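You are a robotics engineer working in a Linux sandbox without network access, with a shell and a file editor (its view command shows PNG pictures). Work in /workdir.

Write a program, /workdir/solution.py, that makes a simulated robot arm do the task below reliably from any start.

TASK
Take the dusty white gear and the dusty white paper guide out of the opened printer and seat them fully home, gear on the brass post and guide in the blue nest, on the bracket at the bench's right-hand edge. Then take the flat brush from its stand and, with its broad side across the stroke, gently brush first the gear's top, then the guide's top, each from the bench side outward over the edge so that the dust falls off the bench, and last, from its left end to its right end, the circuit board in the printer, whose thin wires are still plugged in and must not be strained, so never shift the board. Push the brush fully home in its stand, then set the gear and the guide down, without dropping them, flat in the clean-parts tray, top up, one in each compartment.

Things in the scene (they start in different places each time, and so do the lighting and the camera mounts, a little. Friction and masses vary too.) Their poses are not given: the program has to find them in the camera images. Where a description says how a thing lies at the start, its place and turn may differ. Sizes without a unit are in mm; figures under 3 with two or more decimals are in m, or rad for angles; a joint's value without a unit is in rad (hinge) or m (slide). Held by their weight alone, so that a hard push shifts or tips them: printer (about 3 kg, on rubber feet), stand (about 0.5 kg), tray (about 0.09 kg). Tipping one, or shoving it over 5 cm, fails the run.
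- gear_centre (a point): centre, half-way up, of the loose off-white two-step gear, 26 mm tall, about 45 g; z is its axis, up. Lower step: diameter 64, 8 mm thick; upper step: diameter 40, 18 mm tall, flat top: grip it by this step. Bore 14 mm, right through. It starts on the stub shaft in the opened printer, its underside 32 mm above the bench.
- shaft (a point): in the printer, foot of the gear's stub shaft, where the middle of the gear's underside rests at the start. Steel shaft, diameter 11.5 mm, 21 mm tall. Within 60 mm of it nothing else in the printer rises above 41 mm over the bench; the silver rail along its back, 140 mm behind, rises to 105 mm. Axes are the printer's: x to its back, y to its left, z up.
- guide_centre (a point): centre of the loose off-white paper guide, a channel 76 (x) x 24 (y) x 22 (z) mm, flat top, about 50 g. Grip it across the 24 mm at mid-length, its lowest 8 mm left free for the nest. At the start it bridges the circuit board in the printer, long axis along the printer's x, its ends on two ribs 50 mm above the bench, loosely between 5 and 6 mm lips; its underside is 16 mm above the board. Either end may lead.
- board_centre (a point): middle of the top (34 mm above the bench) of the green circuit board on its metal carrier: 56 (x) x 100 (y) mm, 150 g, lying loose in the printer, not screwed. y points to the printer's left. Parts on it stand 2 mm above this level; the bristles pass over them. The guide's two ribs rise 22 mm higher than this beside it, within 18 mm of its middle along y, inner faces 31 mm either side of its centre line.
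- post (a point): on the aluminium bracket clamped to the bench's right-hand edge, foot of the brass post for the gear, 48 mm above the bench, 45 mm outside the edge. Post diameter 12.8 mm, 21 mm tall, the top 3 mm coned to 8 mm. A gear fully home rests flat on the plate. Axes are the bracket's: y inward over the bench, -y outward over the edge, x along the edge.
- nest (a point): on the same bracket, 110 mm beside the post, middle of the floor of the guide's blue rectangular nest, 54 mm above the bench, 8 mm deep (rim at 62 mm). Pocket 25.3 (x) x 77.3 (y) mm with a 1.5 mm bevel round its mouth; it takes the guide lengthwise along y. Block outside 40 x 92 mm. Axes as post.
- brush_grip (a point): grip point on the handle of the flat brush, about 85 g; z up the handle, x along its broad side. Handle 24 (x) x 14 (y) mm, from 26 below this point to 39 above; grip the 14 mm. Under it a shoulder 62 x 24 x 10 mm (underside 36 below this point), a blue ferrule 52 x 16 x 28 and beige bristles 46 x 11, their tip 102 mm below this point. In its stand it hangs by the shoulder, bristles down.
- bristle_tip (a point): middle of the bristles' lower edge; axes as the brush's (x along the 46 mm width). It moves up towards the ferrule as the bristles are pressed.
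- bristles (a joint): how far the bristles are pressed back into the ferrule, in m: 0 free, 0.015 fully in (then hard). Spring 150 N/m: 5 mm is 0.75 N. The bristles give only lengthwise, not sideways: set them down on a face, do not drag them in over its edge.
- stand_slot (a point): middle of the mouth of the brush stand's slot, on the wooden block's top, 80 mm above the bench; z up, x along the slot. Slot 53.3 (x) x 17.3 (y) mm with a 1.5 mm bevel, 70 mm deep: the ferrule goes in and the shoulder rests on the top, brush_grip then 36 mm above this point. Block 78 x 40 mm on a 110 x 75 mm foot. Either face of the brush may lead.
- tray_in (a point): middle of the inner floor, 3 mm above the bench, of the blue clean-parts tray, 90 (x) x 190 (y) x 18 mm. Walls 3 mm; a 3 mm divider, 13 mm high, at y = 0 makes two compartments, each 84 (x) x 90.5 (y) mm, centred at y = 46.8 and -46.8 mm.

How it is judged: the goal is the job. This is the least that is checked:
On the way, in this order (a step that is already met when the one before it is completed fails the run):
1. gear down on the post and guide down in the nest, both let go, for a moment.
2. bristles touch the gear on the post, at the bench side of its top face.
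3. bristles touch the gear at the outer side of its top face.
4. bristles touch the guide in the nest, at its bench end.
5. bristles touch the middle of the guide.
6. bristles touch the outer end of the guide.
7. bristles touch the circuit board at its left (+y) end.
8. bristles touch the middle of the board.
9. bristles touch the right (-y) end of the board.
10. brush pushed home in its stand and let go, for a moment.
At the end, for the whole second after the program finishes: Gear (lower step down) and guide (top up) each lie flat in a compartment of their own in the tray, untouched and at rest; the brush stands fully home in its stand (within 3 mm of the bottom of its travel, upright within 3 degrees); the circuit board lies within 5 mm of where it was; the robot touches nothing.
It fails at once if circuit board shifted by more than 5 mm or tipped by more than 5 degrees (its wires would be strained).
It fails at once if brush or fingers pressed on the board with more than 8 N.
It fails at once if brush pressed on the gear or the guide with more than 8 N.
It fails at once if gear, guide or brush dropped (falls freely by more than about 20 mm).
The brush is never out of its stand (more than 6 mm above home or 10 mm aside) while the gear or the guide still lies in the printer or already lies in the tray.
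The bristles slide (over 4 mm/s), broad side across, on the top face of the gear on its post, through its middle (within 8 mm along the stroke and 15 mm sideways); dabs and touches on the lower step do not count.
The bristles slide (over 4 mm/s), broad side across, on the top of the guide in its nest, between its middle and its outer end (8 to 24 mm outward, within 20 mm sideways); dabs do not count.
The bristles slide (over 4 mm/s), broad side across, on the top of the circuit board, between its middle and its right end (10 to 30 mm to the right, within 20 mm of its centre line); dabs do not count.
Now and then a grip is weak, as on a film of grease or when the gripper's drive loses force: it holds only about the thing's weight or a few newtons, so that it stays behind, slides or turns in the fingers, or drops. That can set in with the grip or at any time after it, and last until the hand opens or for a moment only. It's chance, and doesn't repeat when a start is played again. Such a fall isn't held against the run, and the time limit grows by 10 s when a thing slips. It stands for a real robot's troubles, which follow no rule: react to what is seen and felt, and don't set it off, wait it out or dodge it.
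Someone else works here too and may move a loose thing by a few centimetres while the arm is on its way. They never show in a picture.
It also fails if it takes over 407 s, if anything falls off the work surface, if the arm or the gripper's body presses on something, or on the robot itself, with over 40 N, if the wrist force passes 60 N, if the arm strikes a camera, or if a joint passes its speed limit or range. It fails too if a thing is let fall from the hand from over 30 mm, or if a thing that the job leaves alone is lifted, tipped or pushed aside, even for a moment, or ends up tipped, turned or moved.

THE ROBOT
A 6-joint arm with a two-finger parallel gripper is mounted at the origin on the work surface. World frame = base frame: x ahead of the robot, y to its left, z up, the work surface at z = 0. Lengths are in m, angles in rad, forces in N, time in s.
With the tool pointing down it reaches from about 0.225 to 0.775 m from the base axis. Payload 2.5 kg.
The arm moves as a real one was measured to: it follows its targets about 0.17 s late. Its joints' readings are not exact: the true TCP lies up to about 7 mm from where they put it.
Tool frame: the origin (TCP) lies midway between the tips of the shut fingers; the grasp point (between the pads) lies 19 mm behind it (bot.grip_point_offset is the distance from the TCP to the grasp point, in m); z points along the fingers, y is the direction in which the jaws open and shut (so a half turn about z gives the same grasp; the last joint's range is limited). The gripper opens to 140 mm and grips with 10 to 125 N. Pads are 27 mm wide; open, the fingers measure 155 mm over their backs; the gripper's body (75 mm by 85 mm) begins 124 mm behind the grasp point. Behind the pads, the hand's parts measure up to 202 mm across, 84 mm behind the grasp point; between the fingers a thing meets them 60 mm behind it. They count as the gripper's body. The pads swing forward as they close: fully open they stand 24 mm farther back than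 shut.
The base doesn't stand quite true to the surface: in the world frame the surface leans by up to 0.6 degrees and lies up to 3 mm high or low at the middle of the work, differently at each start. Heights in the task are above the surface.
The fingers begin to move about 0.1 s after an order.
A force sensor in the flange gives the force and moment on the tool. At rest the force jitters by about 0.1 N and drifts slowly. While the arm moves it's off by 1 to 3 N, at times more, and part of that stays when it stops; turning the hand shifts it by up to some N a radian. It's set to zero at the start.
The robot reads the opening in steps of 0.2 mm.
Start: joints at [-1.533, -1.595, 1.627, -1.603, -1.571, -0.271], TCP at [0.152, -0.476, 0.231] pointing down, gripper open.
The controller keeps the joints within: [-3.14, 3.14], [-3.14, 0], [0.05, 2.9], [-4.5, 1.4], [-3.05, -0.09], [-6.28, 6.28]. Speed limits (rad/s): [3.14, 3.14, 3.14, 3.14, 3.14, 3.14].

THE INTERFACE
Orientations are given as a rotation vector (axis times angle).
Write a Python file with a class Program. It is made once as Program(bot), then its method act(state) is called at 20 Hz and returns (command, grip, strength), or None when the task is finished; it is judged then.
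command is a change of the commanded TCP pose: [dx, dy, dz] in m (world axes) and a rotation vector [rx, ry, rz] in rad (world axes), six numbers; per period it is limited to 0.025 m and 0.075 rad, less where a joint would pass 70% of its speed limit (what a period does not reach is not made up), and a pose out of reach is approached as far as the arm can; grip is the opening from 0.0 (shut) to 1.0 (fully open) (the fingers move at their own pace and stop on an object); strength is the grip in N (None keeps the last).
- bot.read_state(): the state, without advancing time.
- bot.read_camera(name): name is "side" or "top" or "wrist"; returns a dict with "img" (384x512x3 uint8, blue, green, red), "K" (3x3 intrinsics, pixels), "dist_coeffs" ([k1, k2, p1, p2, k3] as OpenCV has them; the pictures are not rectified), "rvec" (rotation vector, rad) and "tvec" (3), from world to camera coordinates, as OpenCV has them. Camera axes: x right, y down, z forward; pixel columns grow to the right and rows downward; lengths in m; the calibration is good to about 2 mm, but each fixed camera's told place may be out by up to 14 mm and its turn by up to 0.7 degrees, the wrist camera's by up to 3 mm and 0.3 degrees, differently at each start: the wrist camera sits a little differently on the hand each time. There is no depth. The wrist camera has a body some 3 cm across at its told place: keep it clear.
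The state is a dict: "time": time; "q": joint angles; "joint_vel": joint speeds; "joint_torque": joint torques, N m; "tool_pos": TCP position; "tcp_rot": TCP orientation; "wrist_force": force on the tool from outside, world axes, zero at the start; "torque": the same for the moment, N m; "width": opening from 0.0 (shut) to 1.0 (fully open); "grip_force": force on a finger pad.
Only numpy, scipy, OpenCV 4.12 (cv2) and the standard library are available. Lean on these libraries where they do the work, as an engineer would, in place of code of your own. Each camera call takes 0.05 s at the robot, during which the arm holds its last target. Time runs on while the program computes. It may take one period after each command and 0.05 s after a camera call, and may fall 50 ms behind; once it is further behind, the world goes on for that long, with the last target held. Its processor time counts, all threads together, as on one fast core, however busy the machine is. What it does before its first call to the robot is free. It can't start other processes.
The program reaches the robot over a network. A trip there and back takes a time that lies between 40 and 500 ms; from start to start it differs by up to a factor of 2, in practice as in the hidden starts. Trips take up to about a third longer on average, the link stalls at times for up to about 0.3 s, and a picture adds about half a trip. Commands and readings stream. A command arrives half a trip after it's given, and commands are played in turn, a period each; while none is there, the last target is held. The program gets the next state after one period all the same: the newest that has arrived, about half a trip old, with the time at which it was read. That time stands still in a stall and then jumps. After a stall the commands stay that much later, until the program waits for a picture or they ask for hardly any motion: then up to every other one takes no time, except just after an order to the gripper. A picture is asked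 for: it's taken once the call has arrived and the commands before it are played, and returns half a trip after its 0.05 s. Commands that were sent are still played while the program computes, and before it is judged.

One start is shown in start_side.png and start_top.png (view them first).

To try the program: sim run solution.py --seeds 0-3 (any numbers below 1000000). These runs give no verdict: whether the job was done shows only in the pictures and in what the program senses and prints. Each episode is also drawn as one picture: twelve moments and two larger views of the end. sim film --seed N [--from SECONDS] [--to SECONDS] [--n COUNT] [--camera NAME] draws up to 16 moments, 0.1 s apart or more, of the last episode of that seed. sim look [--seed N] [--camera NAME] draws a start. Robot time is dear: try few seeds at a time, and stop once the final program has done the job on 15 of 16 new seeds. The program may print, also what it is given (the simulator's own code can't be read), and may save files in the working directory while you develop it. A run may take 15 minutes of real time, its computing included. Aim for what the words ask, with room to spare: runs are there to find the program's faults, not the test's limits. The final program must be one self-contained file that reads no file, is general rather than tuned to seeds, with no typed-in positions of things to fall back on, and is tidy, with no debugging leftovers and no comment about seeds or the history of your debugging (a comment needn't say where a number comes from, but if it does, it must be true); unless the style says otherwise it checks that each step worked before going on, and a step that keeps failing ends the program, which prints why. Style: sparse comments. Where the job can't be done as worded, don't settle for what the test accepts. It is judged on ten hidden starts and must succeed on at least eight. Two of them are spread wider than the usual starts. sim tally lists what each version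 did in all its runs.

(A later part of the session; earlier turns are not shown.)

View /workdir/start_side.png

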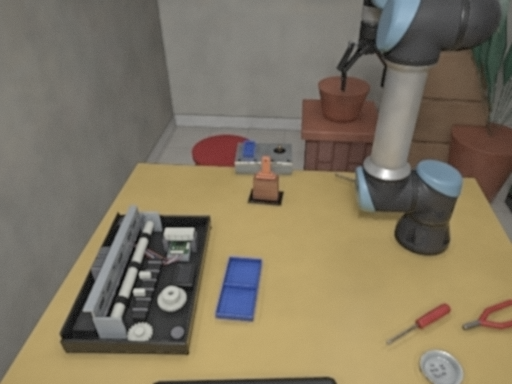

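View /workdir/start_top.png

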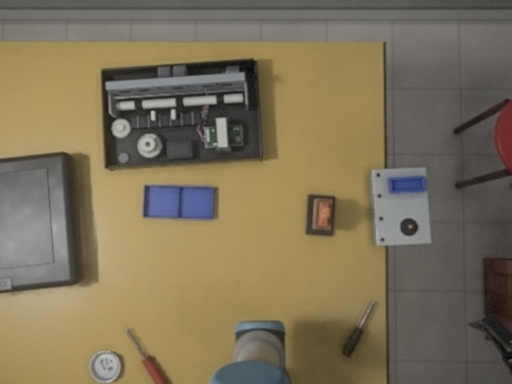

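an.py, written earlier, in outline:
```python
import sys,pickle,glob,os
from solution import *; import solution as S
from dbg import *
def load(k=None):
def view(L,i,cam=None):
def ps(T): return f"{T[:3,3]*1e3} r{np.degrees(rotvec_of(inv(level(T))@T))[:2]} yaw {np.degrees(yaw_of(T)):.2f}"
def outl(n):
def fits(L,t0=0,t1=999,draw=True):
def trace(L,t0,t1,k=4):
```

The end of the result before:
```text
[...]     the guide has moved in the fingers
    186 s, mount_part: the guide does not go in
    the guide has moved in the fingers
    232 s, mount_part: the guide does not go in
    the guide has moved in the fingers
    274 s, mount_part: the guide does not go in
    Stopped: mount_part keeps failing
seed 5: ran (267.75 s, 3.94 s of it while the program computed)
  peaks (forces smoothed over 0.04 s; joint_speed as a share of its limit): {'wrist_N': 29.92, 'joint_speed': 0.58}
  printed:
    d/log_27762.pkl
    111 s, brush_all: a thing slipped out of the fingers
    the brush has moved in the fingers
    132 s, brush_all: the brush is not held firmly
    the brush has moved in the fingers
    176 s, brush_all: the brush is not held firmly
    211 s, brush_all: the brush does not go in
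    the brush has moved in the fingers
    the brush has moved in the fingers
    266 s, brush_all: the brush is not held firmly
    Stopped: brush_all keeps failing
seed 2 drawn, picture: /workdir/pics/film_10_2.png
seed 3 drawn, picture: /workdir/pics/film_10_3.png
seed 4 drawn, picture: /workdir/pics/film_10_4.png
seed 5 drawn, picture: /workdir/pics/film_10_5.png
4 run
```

```bash
cd /workdir; python3 an.py fits 37983 60 140 "'all'" | cut -c1-190; cp d/m.png d/m1.png; python3 an.py fits 27762 95 215 "'all'"| cut -c1-190; python3 an.py phases 27762 103 113;  python3 an.py phases 29526 38 46
```

View /workdir/d/m1.png

View /workdir/d/m.png

```text
63 mount_part/locate/sight/detect GUIDE [13] [612.07  82.72  53.54] r[0. 0.] yaw -5.20 d[-0.85  0.47  3.54] sh 1.00 
66 mount_part/locate GUIDE [13, 14] [611.92  82.27  55.58] r[0. 0.] yaw -5.31 d[-0.12 -0.46  2.03] sh 1.00 
66 mount_part BOARD [13, 14] [613.05  82.25  39.41] r[0. 0.] yaw -5.12 d[ 1.13  0.08 -0.17] sh 0.80 
72 mount_part/grasp/fit_held ? [15] [612.01  82.09  67.1 ] r[ 0.   -0.03] yaw -5.31 d[-0.04 -0.17  0.29] sh 1.00 
73 mount_part/grasp/gauge/fit_held ? [16] [611.66  82.28  93.26] r[0. 0.] yaw -5.31 d[-0.24 -0.02 -1.16] sh 1.00 
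78 mount_part/gauge/fit_held ? [17] [ 612.34 -378.74  104.06] r[-0.01  0.01] yaw -92.04 d[ 0.28 -0.55  3.87] sh 1.00 
113 mount_part/search/<genexpr>/<genexpr>/detect GUIDE [22] [ 642.63 -225.61    5.78] r[0. 0.] yaw -91.94 d[-0.05  0.79  3.69] sh 1.00 
113 mount_part/search/<genexpr> GUIDE [21, 22] [ 641.93 -224.58    2.57] r[-2.28  1.13] yaw -91.96 d[-1.01 -0.73 -3.21] sh 1.00 
113 mount_part/search/<genexpr>/<genexpr>/detect GUIDE [22] [ 642.54 -226.18    8.45] r[0. 0.] yaw -91.94 d[ -1.48   0.69 -13.65] sh 1.00 
113 mount_part/search/<genexpr> GUIDE [21, 22] [ 641.93 -224.58    2.58] r[-2.29  1.12] yaw -91.96 d[-1.58 -0.66 -5.87] sh 1.00 
113 mount_part/search/<genexpr>/<genexpr>/detect GUIDE [22] [ 641.9  -228.77   27.43] r[0. 0.] yaw -92.00 d[ -0.89   0.06 -14.66] sh 0.91 
113 mount_part/search/<genexpr> GUIDE [21, 22] [ 641.9  -224.61    2.61] r[-2.36  1.07] yaw -91.96 d[ -4.16  -0.14 -24.83] sh 1.00 
113 mount_part/search/<genexpr>/<genexpr>/detect GUIDE [22] [ 641.52 -230.25   37.74] r[0. 0.] yaw -91.94 d[ -1.42   1.68 -24.35] sh 0.87 
113 mount_part/search/<genexpr> GUIDE [21, 22] [ 641.89 -224.62    2.62] r[-2.4   1.04] yaw -91.96 d[ -5.64   0.17 -35.12] sh 1.00 
121 mount_part/grasp/fit_held ? [23] [ 641.94 -224.53   14.14] r[ 0.03 -0.02] yaw -91.96 d[-0.11 -0.14  0.32] sh 1.00 
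123 mount_part/grasp/gauge/fit_held ? [24] [ 641.97 -224.49   41.4 ] r[-0.  0.] yaw -91.96 d[-0.07  0.06 -0.02] sh 1.00 
126 mount_part/gauge/fit_held ? [25] [ 612.32 -378.74  103.89] r[-0.01  0.01] yaw -92.04 d[ 0.29 -0.57  3.83] sh 1.00 
98 brush_all/locate/sight/detect STAND [19] [422.68 200.57  80.3 ] r[0. 0.] yaw 18.16 d[ 0.18 -0.81  0.3 ] sh 0.85 
101 brush_all/locate STAND [19, 20] [422.3  199.16  85.64] r[ 0.51 -0.68] yaw 18.11 d[-0.8  -1.23  5.34] sh 0.88 
101 brush_all/lies_at BRUSH [20] [421.92 199.56  84.27] r[0. 0.] yaw 17.94 d[-0.24  0.5  -1.37] sh 0.84 
108 brush_all/grasp/fit_held ? [21] [422.38 199.19 106.74] r[-0.   -0.02] yaw 18.12 d[ 0. -0.  0.] sh 0.00 
114 brush_all/locate/sight/detect STAND [22] [422.87 200.01  82.73] r[ 0. -0.] yaw 17.73 d[ 0.8   0.63 -2.91] sh 0.96 
117 brush_all/locate STAND [22, 23] [422.3  199.3   85.74] r[ 0.37 -0.7 ] yaw 18.00 d[-0.76 -0.5   3.01] sh 0.87 
117 brush_all/lies_at BRUSH [23] [421.86 199.77  83.88] r[0. 0.] yaw 17.81 d[-0.27  0.57 -1.86] sh 0.76 
124 brush_all/grasp/fit_held ? [24] [422.35 199.32 106.81] r[-0.   -0.01] yaw 18.01 d[ 0.  0. -0.] sh 0.00 
127 brush_all/grasp/gauge/fit_held ? [25] [422.25 199.32 185.81] r[0. 0.] yaw 18.01 d[-0.01  0.   -0.78] sh 0.62 
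127 brush_all/grasp/gauge/<genexpr>/fit_held ? [25] [422.27 199.33 179.64] r[ 0.   -4.55] yaw 18.01 d[ 0.01  0.   -6.94] sh 1.00 
127 brush_all/grasp/gauge/<genexpr>/fit_held ? [25] [422.26 199.32 189.46] r[ 0.   -3.93] yaw 18.01 d[-0.    0.    2.87] sh 1.00 
131 brush_all/brush_gear/sweep/check_brush/gauge/fit_held ? [26] [ 439.78 -358.98  198.48] r[0.01 4.57] yaw -3.05 d[-0.08  0.   -0.29] sh 0.92 
135 recover/stow_brush/sight/detect STAND [27] [422.75 199.37  81.31] r[ 0. -0.] yaw 18.13 d[ 0.45 -0.07 -4.43] sh 0.99 
137 recover/stow_brush/gauge/fit_held ? [28] [422.71 199.47 203.75] r[0.   4.57] yaw 18.01 d[0.02 0.   0.17] sh 1.00 
155 recover/stow_brush/insert/confirm/lies_at BRUSH [29] [420.93 199.39  91.82] r[0. 0.] yaw 18.42 d[-1.27  0.51  6.08] sh 0.77 
158 brush_all/locate/sight/detect STAND [30] [420.78 199.84  81.67] r[ 0. -0.] yaw 17.92 d[ 0.17  0.44 -4.07] sh 0.96 
161 brush_all/locate STAND [30, 31] [420.45 198.65  85.83] r[ 0.42 -0.53] yaw 17.99 d[-0.67 -1.03  4.16] sh 0.97 
161 brush_all/lies_at BRUSH [31] [419.77 198.93  86.97] r[0. 0.] yaw 18.71 d[-0.56  0.49  1.14] sh 0.88 
168 brush_all/grasp/fit_held ? [32] [420.52 198.68 106.93] r[-0.   -0.02] yaw 17.99 d[-0.  0.  0.] sh 0.00 
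171 brush_all/grasp/gauge/fit_held ? [33] [420.41 198.67 187.11] r[0.   0.01] yaw 17.99 d[0.03 0.   0.39] sh 0.62 
171 brush_all/grasp/gauge/<genexpr>/fit_held ? [33] [420.4  198.67 181.4 ] r[ 0.  -4.3] yaw 17.99 d[ 0.01  0.   -5.31] sh 1.00 
171 brush_all/grasp/gauge/<genexpr>/fit_held ? [33] [420.38 198.66 191.07] r[ 0.  -3.7] yaw 17.99 d[-0.    0.    4.36] sh 1.00 
175 brush_all/brush_gear/sweep/check_brush/gauge/fit_held ? [34] [ 439.57 -358.96  196.8 ] r[0.01 4.32] yaw -3.05 d[-0.13  0.   -0.35] sh 0.92 
179 recover/stow_brush/sight/detect STAND [35] [420.53 198.78  80.35] r[ 0. -0.] yaw 18.00 d[ 0.11  0.1  -5.48] sh 1.00 
181 recover/stow_brush/gauge/fit_held ? [36] [420.49 198.69 201.97] r[0.   4.33] yaw 17.99 d[ 0.    0.   -0.06] sh 1.00 
213 recover/stow_brush/sight/detect STAND [37] [417.16 197.38  80.97] r[ 0. -0.] yaw 17.89 d[ 0.78  0.38 -4.86] sh 1.00 
215 recover/stow_brush/gauge/fit_held ? [38] [417.25 197.44 201.97] r[0.   4.32] yaw 17.89 d[-0.02  0.   -0.06] sh 0.54 
215 recover/stow_brush/gauge/<genexpr>/fit_held ? [38] [417.6  197.56 206.65] r[0.   8.26] yaw 17.89 d[-0.01  0.    4.63] sh 0.92 
215 recover/stow_brush/gauge/<genexpr>/fit_held ? [38] [418.05 197.7  213.05] r[0.   7.71] yaw 17.89 d[-0.01  0.   11.05] sh 0.92 
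103.8 1.1 brush_all/grasp/feel/tare                     [422.29 199.17 114.64] [-1.61 -3.24  0.  ] fz -0.8 0.5 w34.0 g0.0
104.8 2.5 brush_all/grasp/feel                          [422.29 199.18 106.93] [-1.46 -3.23  0.11] fz -0.2 0.7 w34.0 g0.0
107.3 0.8 brush_all/grasp/jaws                          [422.37 199.19 106.74] [-1.42 -3.27  1.52] fz -0.3 1.7 w13.3 g34.2
108.2 0.1 brush_all/grasp/look                          [422.38 199.18 106.74] [-1.68 -3.19  1.47] fz 1.4 1.6 w13.3 g34.2
109.0 1.9 brush_all/grasp/move                          [422.32 199.16 161.43] [-1.51 -3.36 -0.73] fz -1.3 0.5 w4.8 g0.0
110.9 0.2 recover/jaws                                  [422.3  199.16 172.98] [-1.5  -2.85 -0.18] fz -0.6 0.3 w0.0 g0.0
111.1 2.1 brush_all/locate/travel/move                  [416.65 216.38 184.5 ] [-0.31 -0.56 -0.38] fz -0.7 0.9 w140.0 g0.0
38.5 1.2 mount_part/grasp/jaws                         [588.97 201.    50.47] [ 3.08 -1.18  2.44] fz -0.4 2.5 w36.9 g34.8
39.8 0.1 mount_part/grasp/look                         [588.96 201.    50.47] [ 3.28 -0.75  1.33] fz 0.1 2.5 w36.9 g34.9
40.4 0.8 mount_part/grasp/move                         [588.73 200.96  62.63] [ 2.89 -0.88 -0.83] fz -1.2 0.9 w38.0 g17.8
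41.1 0.3 mount_part/grasp/gauge/look                   [588.83 200.97  76.47] [ 3.01 -1.03 -0.56] fz -1.0 -0.5 w38.0 g17.8
41.9 3.0 mount_part/travel/move                        [ 523.05 -286.28  122.46] [ 3.07 -1.18 -0.73] fz -1.8 0.1 w38.0 g17.8
45.0 0.3 mount_part/gauge/look                         [ 521.66 -295.77  116.36] [ 3.35 -1.17 -0.42] fz -0.8 0.1 w38.0 g17.8
45.8 0.3 mount_part/insert/enter/move                  [ 521.63 -296.    112.48] [ 3.6  -0.95 -0.01] fz -0.2 0.2 w38.0 g17.8
```

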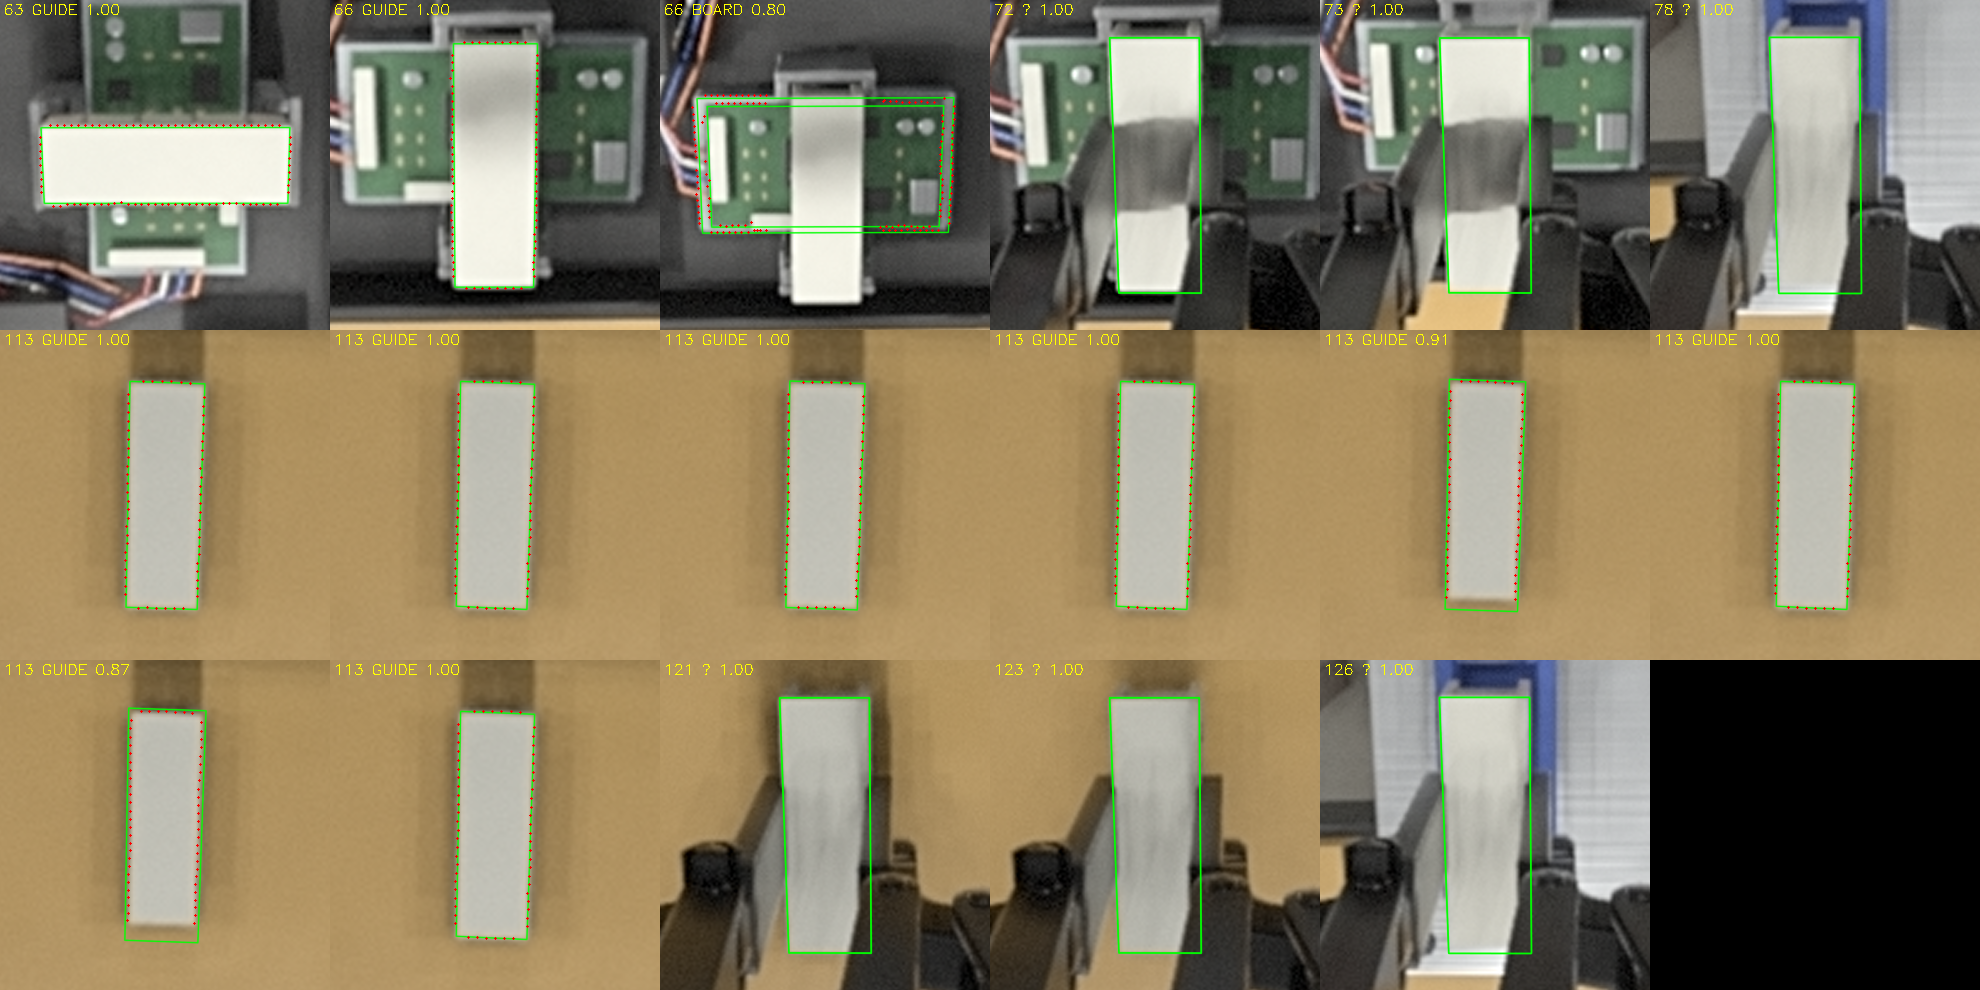

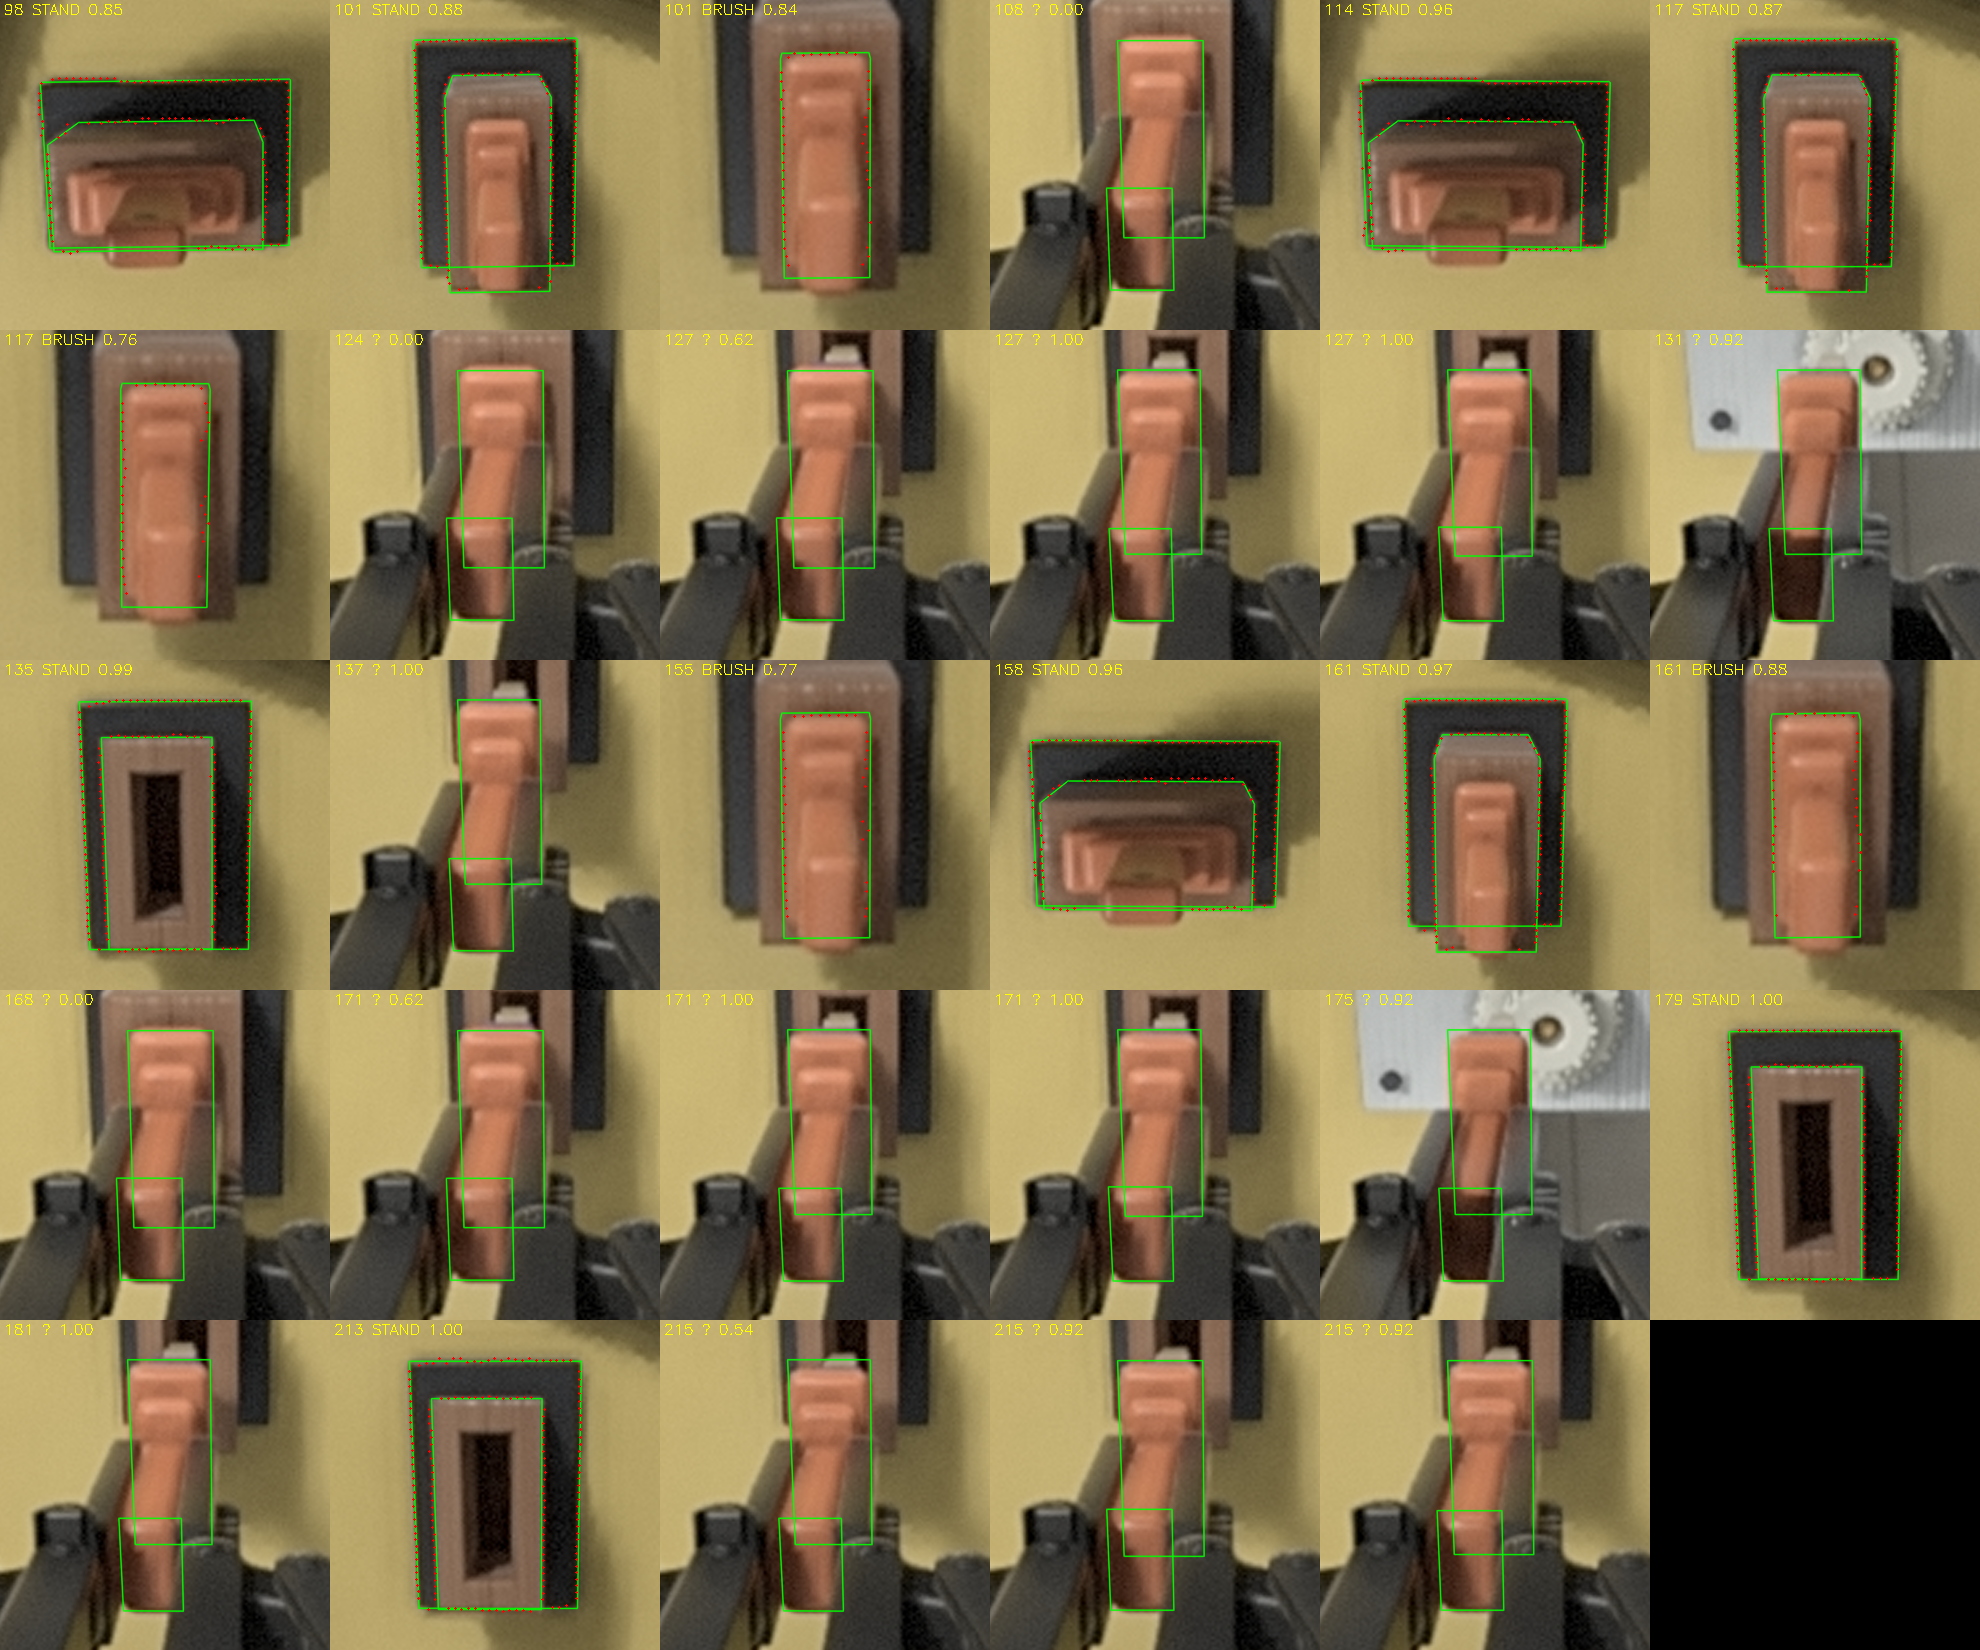

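```bash
cd /workdir; python3 an.py trace 29526 35.5 41 3 | cut -c1-45,100-; cat > t5.py <<'E'
from an import *
top=Outline(box(24,14,50,50),orange,keep=lambda p:p[:,0]<-11.9*MM)
tip=Outline(box(46,11,-87,-87),light,keep=lambda p:p[:,0]>22.9*MM)
for k in ('60653','27762'):
    L=load(k)
    for i,s in enumerate(L['shots']):
        if s['riders'] and abs(np.ptp(s['riders'][1][:,1]))<1 and 5*MM<abs(s['riders'][1][:,1]).min()<9*MM:
            v=view(L,i); v.screens=[]
            f=fit([v],[top,top],v.hand,[1e-5,1e-5,10*MM,1e-4,1e-4,1e-4],(20,8,4,2))
            g=fit([v],[top,tip],f.pose,[1e-5,1e-5,10*MM,1e-4,.1,1e-4],(5,3,2))
            print(k,i,round(s['t']),s['who'][-30:],offset(v.hand,f.pose)[2].round(2),round(f.share,2),'|',ps(inv(v.hand)@g.pose),round(g.share,2))
    for f in L['fits']:
        if f['name'] in('POST','GEAR','GUIDE','TRAY') and len(f['views'])>1: print(f['name'],f['pose'][:3,3]*1e3-[0,0,getattr(S,f['name']).height])
        if f['name']=='STAND' and len(f['views'])>1:
            vs=[view(L,i) for i in f['views']]; print('stand',ps(f['pose']))
            for h in (4,6,8,10):
                M=[Outline(box(110,75,-80,-80+h),not_bench,[BLOCK,SHOULDER,HANDLE]),Outline(BLOCK,red,[SHOULDER,HANDLE],keep=lambda p:p[:,2]>-70*MM)]
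                g=fit(vs,M,level(f['pose']),slack(5,10,.05,.01)); print('  ',h,ps(g.pose),round(g.share,2))
            g=fit(vs,[Outline(SHOULDER,orange,[HANDLE])],level(f['pose']),slack(2,5,.05)); print('   shoulder',ps(g.pose),round(g.share,2))
E
python3 t5.py
```

```text
35.52 mount_part/grasp/feel                  1  0.16] w60.0 g0.0
35.66 mount_part/grasp/feel                  3  0.43] w60.0 g0.0
35.81 mount_part/grasp/feel                  1 -0.15] w60.0 g0.0
35.95 mount_part/grasp/feel                  6  0.31] w60.0 g0.0
36.08 mount_part/grasp/feel                  1  0.54] w60.0 g0.0
36.23 mount_part/grasp/feel                  6  0.54] w60.0 g0.0
36.42 mount_part/grasp/feel                  6  0.29] w60.0 g0.0
36.52 mount_part/grasp/feel                  1  0.22] w60.0 g0.0
36.67 mount_part/grasp/feel                  1  0.42] w60.0 g0.0
36.84 mount_part/grasp/feel                  8  0.17] w60.0 g0.0
37.01 mount_part/grasp/feel                  6 -0.35] w60.0 g0.0
37.12 mount_part/grasp/jaws/wait             3  0.21] w60.0 g0.0
37.27 mount_part/grasp/jaws/wait             7  0.19] w60.0 g0.0
37.27 mount_part/grasp/jaws/wait             7  0.19] w60.0 g0.0
37.58 mount_part/grasp/jaws/wait             2.93] w37.6 g34.2
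37.77 mount_part/grasp/jaws/wait             5  0.18] w38.8 g2.4
37.92 mount_part/grasp/jaws/wait             8  0.01] w38.8 g2.1
38.52 mount_part/grasp/jaws/wait             2  0.04] w38.8 g2.1
38.64 mount_part/grasp/jaws/wait             6  0.32] w38.8 g2.1
38.81 mount_part/grasp/jaws/wait             4  0.17] w38.8 g2.1
38.95 mount_part/grasp/jaws/wait             9  0.12] w59.7 g0.0
39.12 mount_part/grasp/jaws/wait             6  0.23] w60.0 g0.0
39.29 mount_part/grasp/jaws/wait             2 -0.31] w60.0 g0.0
39.44 mount_part/grasp/jaws/wait             5 -0.21] w50.1 g0.0
39.58 mount_part/grasp/jaws/wait             2.38] w36.9 g34.8
39.74 mount_part/grasp/jaws/wait             2.47] w36.9 g34.8
40.38 mount_part/grasp/move                  3  0.79] w38.0 g17.8
40.52 mount_part/grasp/move                  7  0.81] w38.0 g17.8
40.67 mount_part/grasp/move                  1.01 -0.1 ] w38.0 g17.8
40.83 mount_part/grasp/move                  1.35 -0.74] w38.0 g17.8
40.97 mount_part/grasp/move                  0.63 -0.67] w38.0 g17.8
60653 25 109 brush_all/grasp/check_hold -0.35 0.86 | [ 0.    0.   -0.35] r[0. 0.] yaw -0.00 0.0
60653 26 112 brush_all/grasp/check_hold -0.37 0.86 | [ 0.   0.  -0.6] r[-0.   -0.18] yaw -0.00 0.82
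60653 27 115 ll/brush_gear/sweep/check_hold -2.86 0.71 | [-0.   0.  -0.4] r[-0.   1.6] yaw -0.00 0.91
60653 28 121 brush_all/brush_gear/sweep -2.46 0.86 | [ 0.    0.   -2.46] r[0. 0.] yaw -0.00 0.0
60653 29 127 l/brush_guide/sweep/check_hold -2.84 0.86 | [ 0.   0.  -2.7] r[-0.   0.1] yaw -0.00 0.91
60653 30 132 brush_all/brush_guide/sweep -2.86 0.86 | [ 0.    0.   -1.18] r[-0.   1.2] yaw -0.00 0.82
60653 31 141 brush_all/brush_board -2.5 1.0 | [ 0.   -0.   -2.85] r[-0.   -0.27] yaw -0.00 1.0
60653 32 143 l/brush_board/sweep/check_hold -2.34 0.86 | [ 0.  -0.  -5.6] r[-0.   -2.47] yaw -0.00 0.82
60653 33 148 brush_all/brush_board/sweep -1.75 1.0 | [-0.    0.   -0.61] r[-0.    0.85] yaw -0.00 0.82
60653 34 156 brush_all/sight -2.81 0.86 | [ 0.    0.   -2.57] r[-0.    0.17] yaw -0.00 0.82
60653 35 158 brush_all/check_hold -2.8 0.86 | [ 0.    0.   -2.75] r[-0.    0.03] yaw -0.00 0.91
POST [ 411.41 -375.94    7.98]
POST [ 411.41 -375.97    5.16]
GEAR [672.37 204.49   4.12]
GUIDE [705.8    4.94   4.54]
stand [492.13 -45.97  83.9 ] r[-0.15  0.13] yaw -10.01
   4 [492.09 -46.1   84.2 ] r[-0.09  0.23] yaw -10.00 0.9
   6 [492.16 -45.98  83.24] r[-0.25  0.24] yaw -10.01 0.88
   8 [492.18 -45.9   82.33] r[-0.42  0.21] yaw -10.09 0.84
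   10 [492.24 -45.76  81.6 ] r[-0.61  0.23] yaw -10.12 0.83
   shoulder [493.34 -46.75  86.15] r[0. 0.] yaw -8.34 0.43
TRAY [422.23 132.44   3.57]
27762 21 108 brush_all/grasp -0.67 1.0 | [ 0.   -0.   -4.18] r[-0.   -2.54] yaw -0.00 0.82
27762 24 124 brush_all/grasp -0.62 1.0 | [ 0.   -0.   -4.15] r[-0.   -2.54] yaw -0.00 0.82
27762 25 127 brush_all/grasp/gauge -0.68 1.0 | [ 0.    0.   -1.58] r[-0.   -0.66] yaw -0.00 1.0
27762 26 131 h_gear/sweep/check_brush/gauge -1.1 0.86 | [-0.    0.    0.63] r[-0.    1.21] yaw -0.00 0.73
27762 27 135 recover/stow_brush/sight -0.61 1.0 | [-0.    0.    0.99] r[-0.   1.1] yaw -0.00 1.0
27762 28 137 recover/stow_brush/gauge -0.62 1.0 | [ 0.    0.   -1.49] r[-0.   -0.64] yaw -0.00 1.0
27762 32 168 brush_all/grasp 0.53 0.86 | [-0.    0.    0.53] r[0. 0.] yaw -0.00 0.0
27762 33 171 brush_all/grasp/gauge 0.5 0.86 | [0.   0.   0.13] r[-0.   -0.28] yaw -0.00 0.91
27762 34 175 h_gear/sweep/check_brush/gauge 0.11 0.71 | [-0.    0.    2.07] r[-0.    1.37] yaw -0.00 0.64
27762 35 179 recover/stow_brush/sight 0.71 0.86 | [-0.    0.    2.57] r[-0.    1.32] yaw -0.00 0.91
27762 36 181 recover/stow_brush/gauge 0.59 0.86 | [0.  0.  0.2] r[-0.   -0.29] yaw -0.00 0.91
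27762 37 213 recover/stow_brush/sight 0.66 0.86 | [0.   0.   0.13] r[-0.   -0.41] yaw -0.00 0.64
27762 38 215 recover/stow_brush/gauge 0.44 0.86 | [-0.    0.    3.42] r[-0.    2.05] yaw -0.00 0.91
27762 42 259 brush_all/grasp -0.92 1.0 | [ 0.    0.   -0.92] r[0. 0.] yaw -0.00 0.0
27762 43 262 brush_all/grasp/gauge -0.99 1.0 | [ 0.    0.   -1.94] r[-0.   -0.67] yaw -0.00 1.0
27762 44 266 h_gear/sweep/check_brush/gauge -1.25 0.86 | [-0.    0.    0.15] r[-0.    0.97] yaw -0.00 0.64
POST [ 438.54 -375.     -2.04]
POST [ 438.53 -375.      0.89]
GEAR [573.95 242.55   6.68]
GUIDE [580.23  40.7    4.48]
stand [422.3  199.16  85.64] r[ 0.51 -0.68] yaw 18.11
   4 [422.28 199.15  86.73] r[ 0.49 -0.68] yaw 18.04 0.89
   6 [422.34 199.18  85.44] r[ 0.5  -0.63] yaw 18.07 0.91
   8 [422.49 199.22  84.02] r[ 0.51 -0.51] yaw 18.06 0.91
   10 [422.5  199.31  83.25] r[ 0.45 -0.55] yaw 18.06 0.9
   shoulder [421.7  201.19  78.31] r[0. 0.] yaw 16.96 0.38
stand [422.3  199.3   85.74] r[ 0.37 -0.7 ] yaw 18.00
   4 [422.24 199.27  86.78] r[ 0.34 -0.71] yaw 17.98 0.93
   6 [422.39 199.31  85.46] r[ 0.35 -0.63] yaw 17.97 0.96
   8 [422.43 199.33  84.28] r[ 0.37 -0.57] yaw 17.99 0.9
   10 [422.48 199.35  83.4 ] r[ 0.37 -0.53] yaw 18.00 0.86
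   shoulder [423.46 201.69  88.73] r[0. 0.] yaw 16.72 0.73
stand [420.45 198.65  85.83] r[ 0.42 -0.53] yaw 17.99
   4 [420.32 198.61  87.5 ] r[ 0.43 -0.62] yaw 17.94 0.95
   6 [420.43 198.65  86.29] r[ 0.42 -0.54] yaw 17.97 0.97
   8 [420.53 198.69  84.93] r[ 0.42 -0.48] yaw 17.98 0.98
   10 [420.57 198.76  83.94] r[ 0.39 -0.44] yaw 17.98 0.99
   shoulder [419.67 200.36  91.69] r[0. 0.] yaw 17.23 0.65
stand [417.36 197.43  85.84] r[ 0.47 -0.56] yaw 17.72
   4 [417.34 197.42  86.42] r[ 0.44 -0.56] yaw 17.71 0.97
   6 [417.39 197.45  85.38] r[ 0.45 -0.54] yaw 17.73 0.96
   8 [417.38 197.49  84.4 ] r[ 0.44 -0.52] yaw 17.76 0.88
   10 [417.39 197.51  83.44] r[ 0.44 -0.51] yaw 17.77 0.87
   shoulder [418.95 200.03  87.48] r[0. 0.] yaw 15.83 0.64
```

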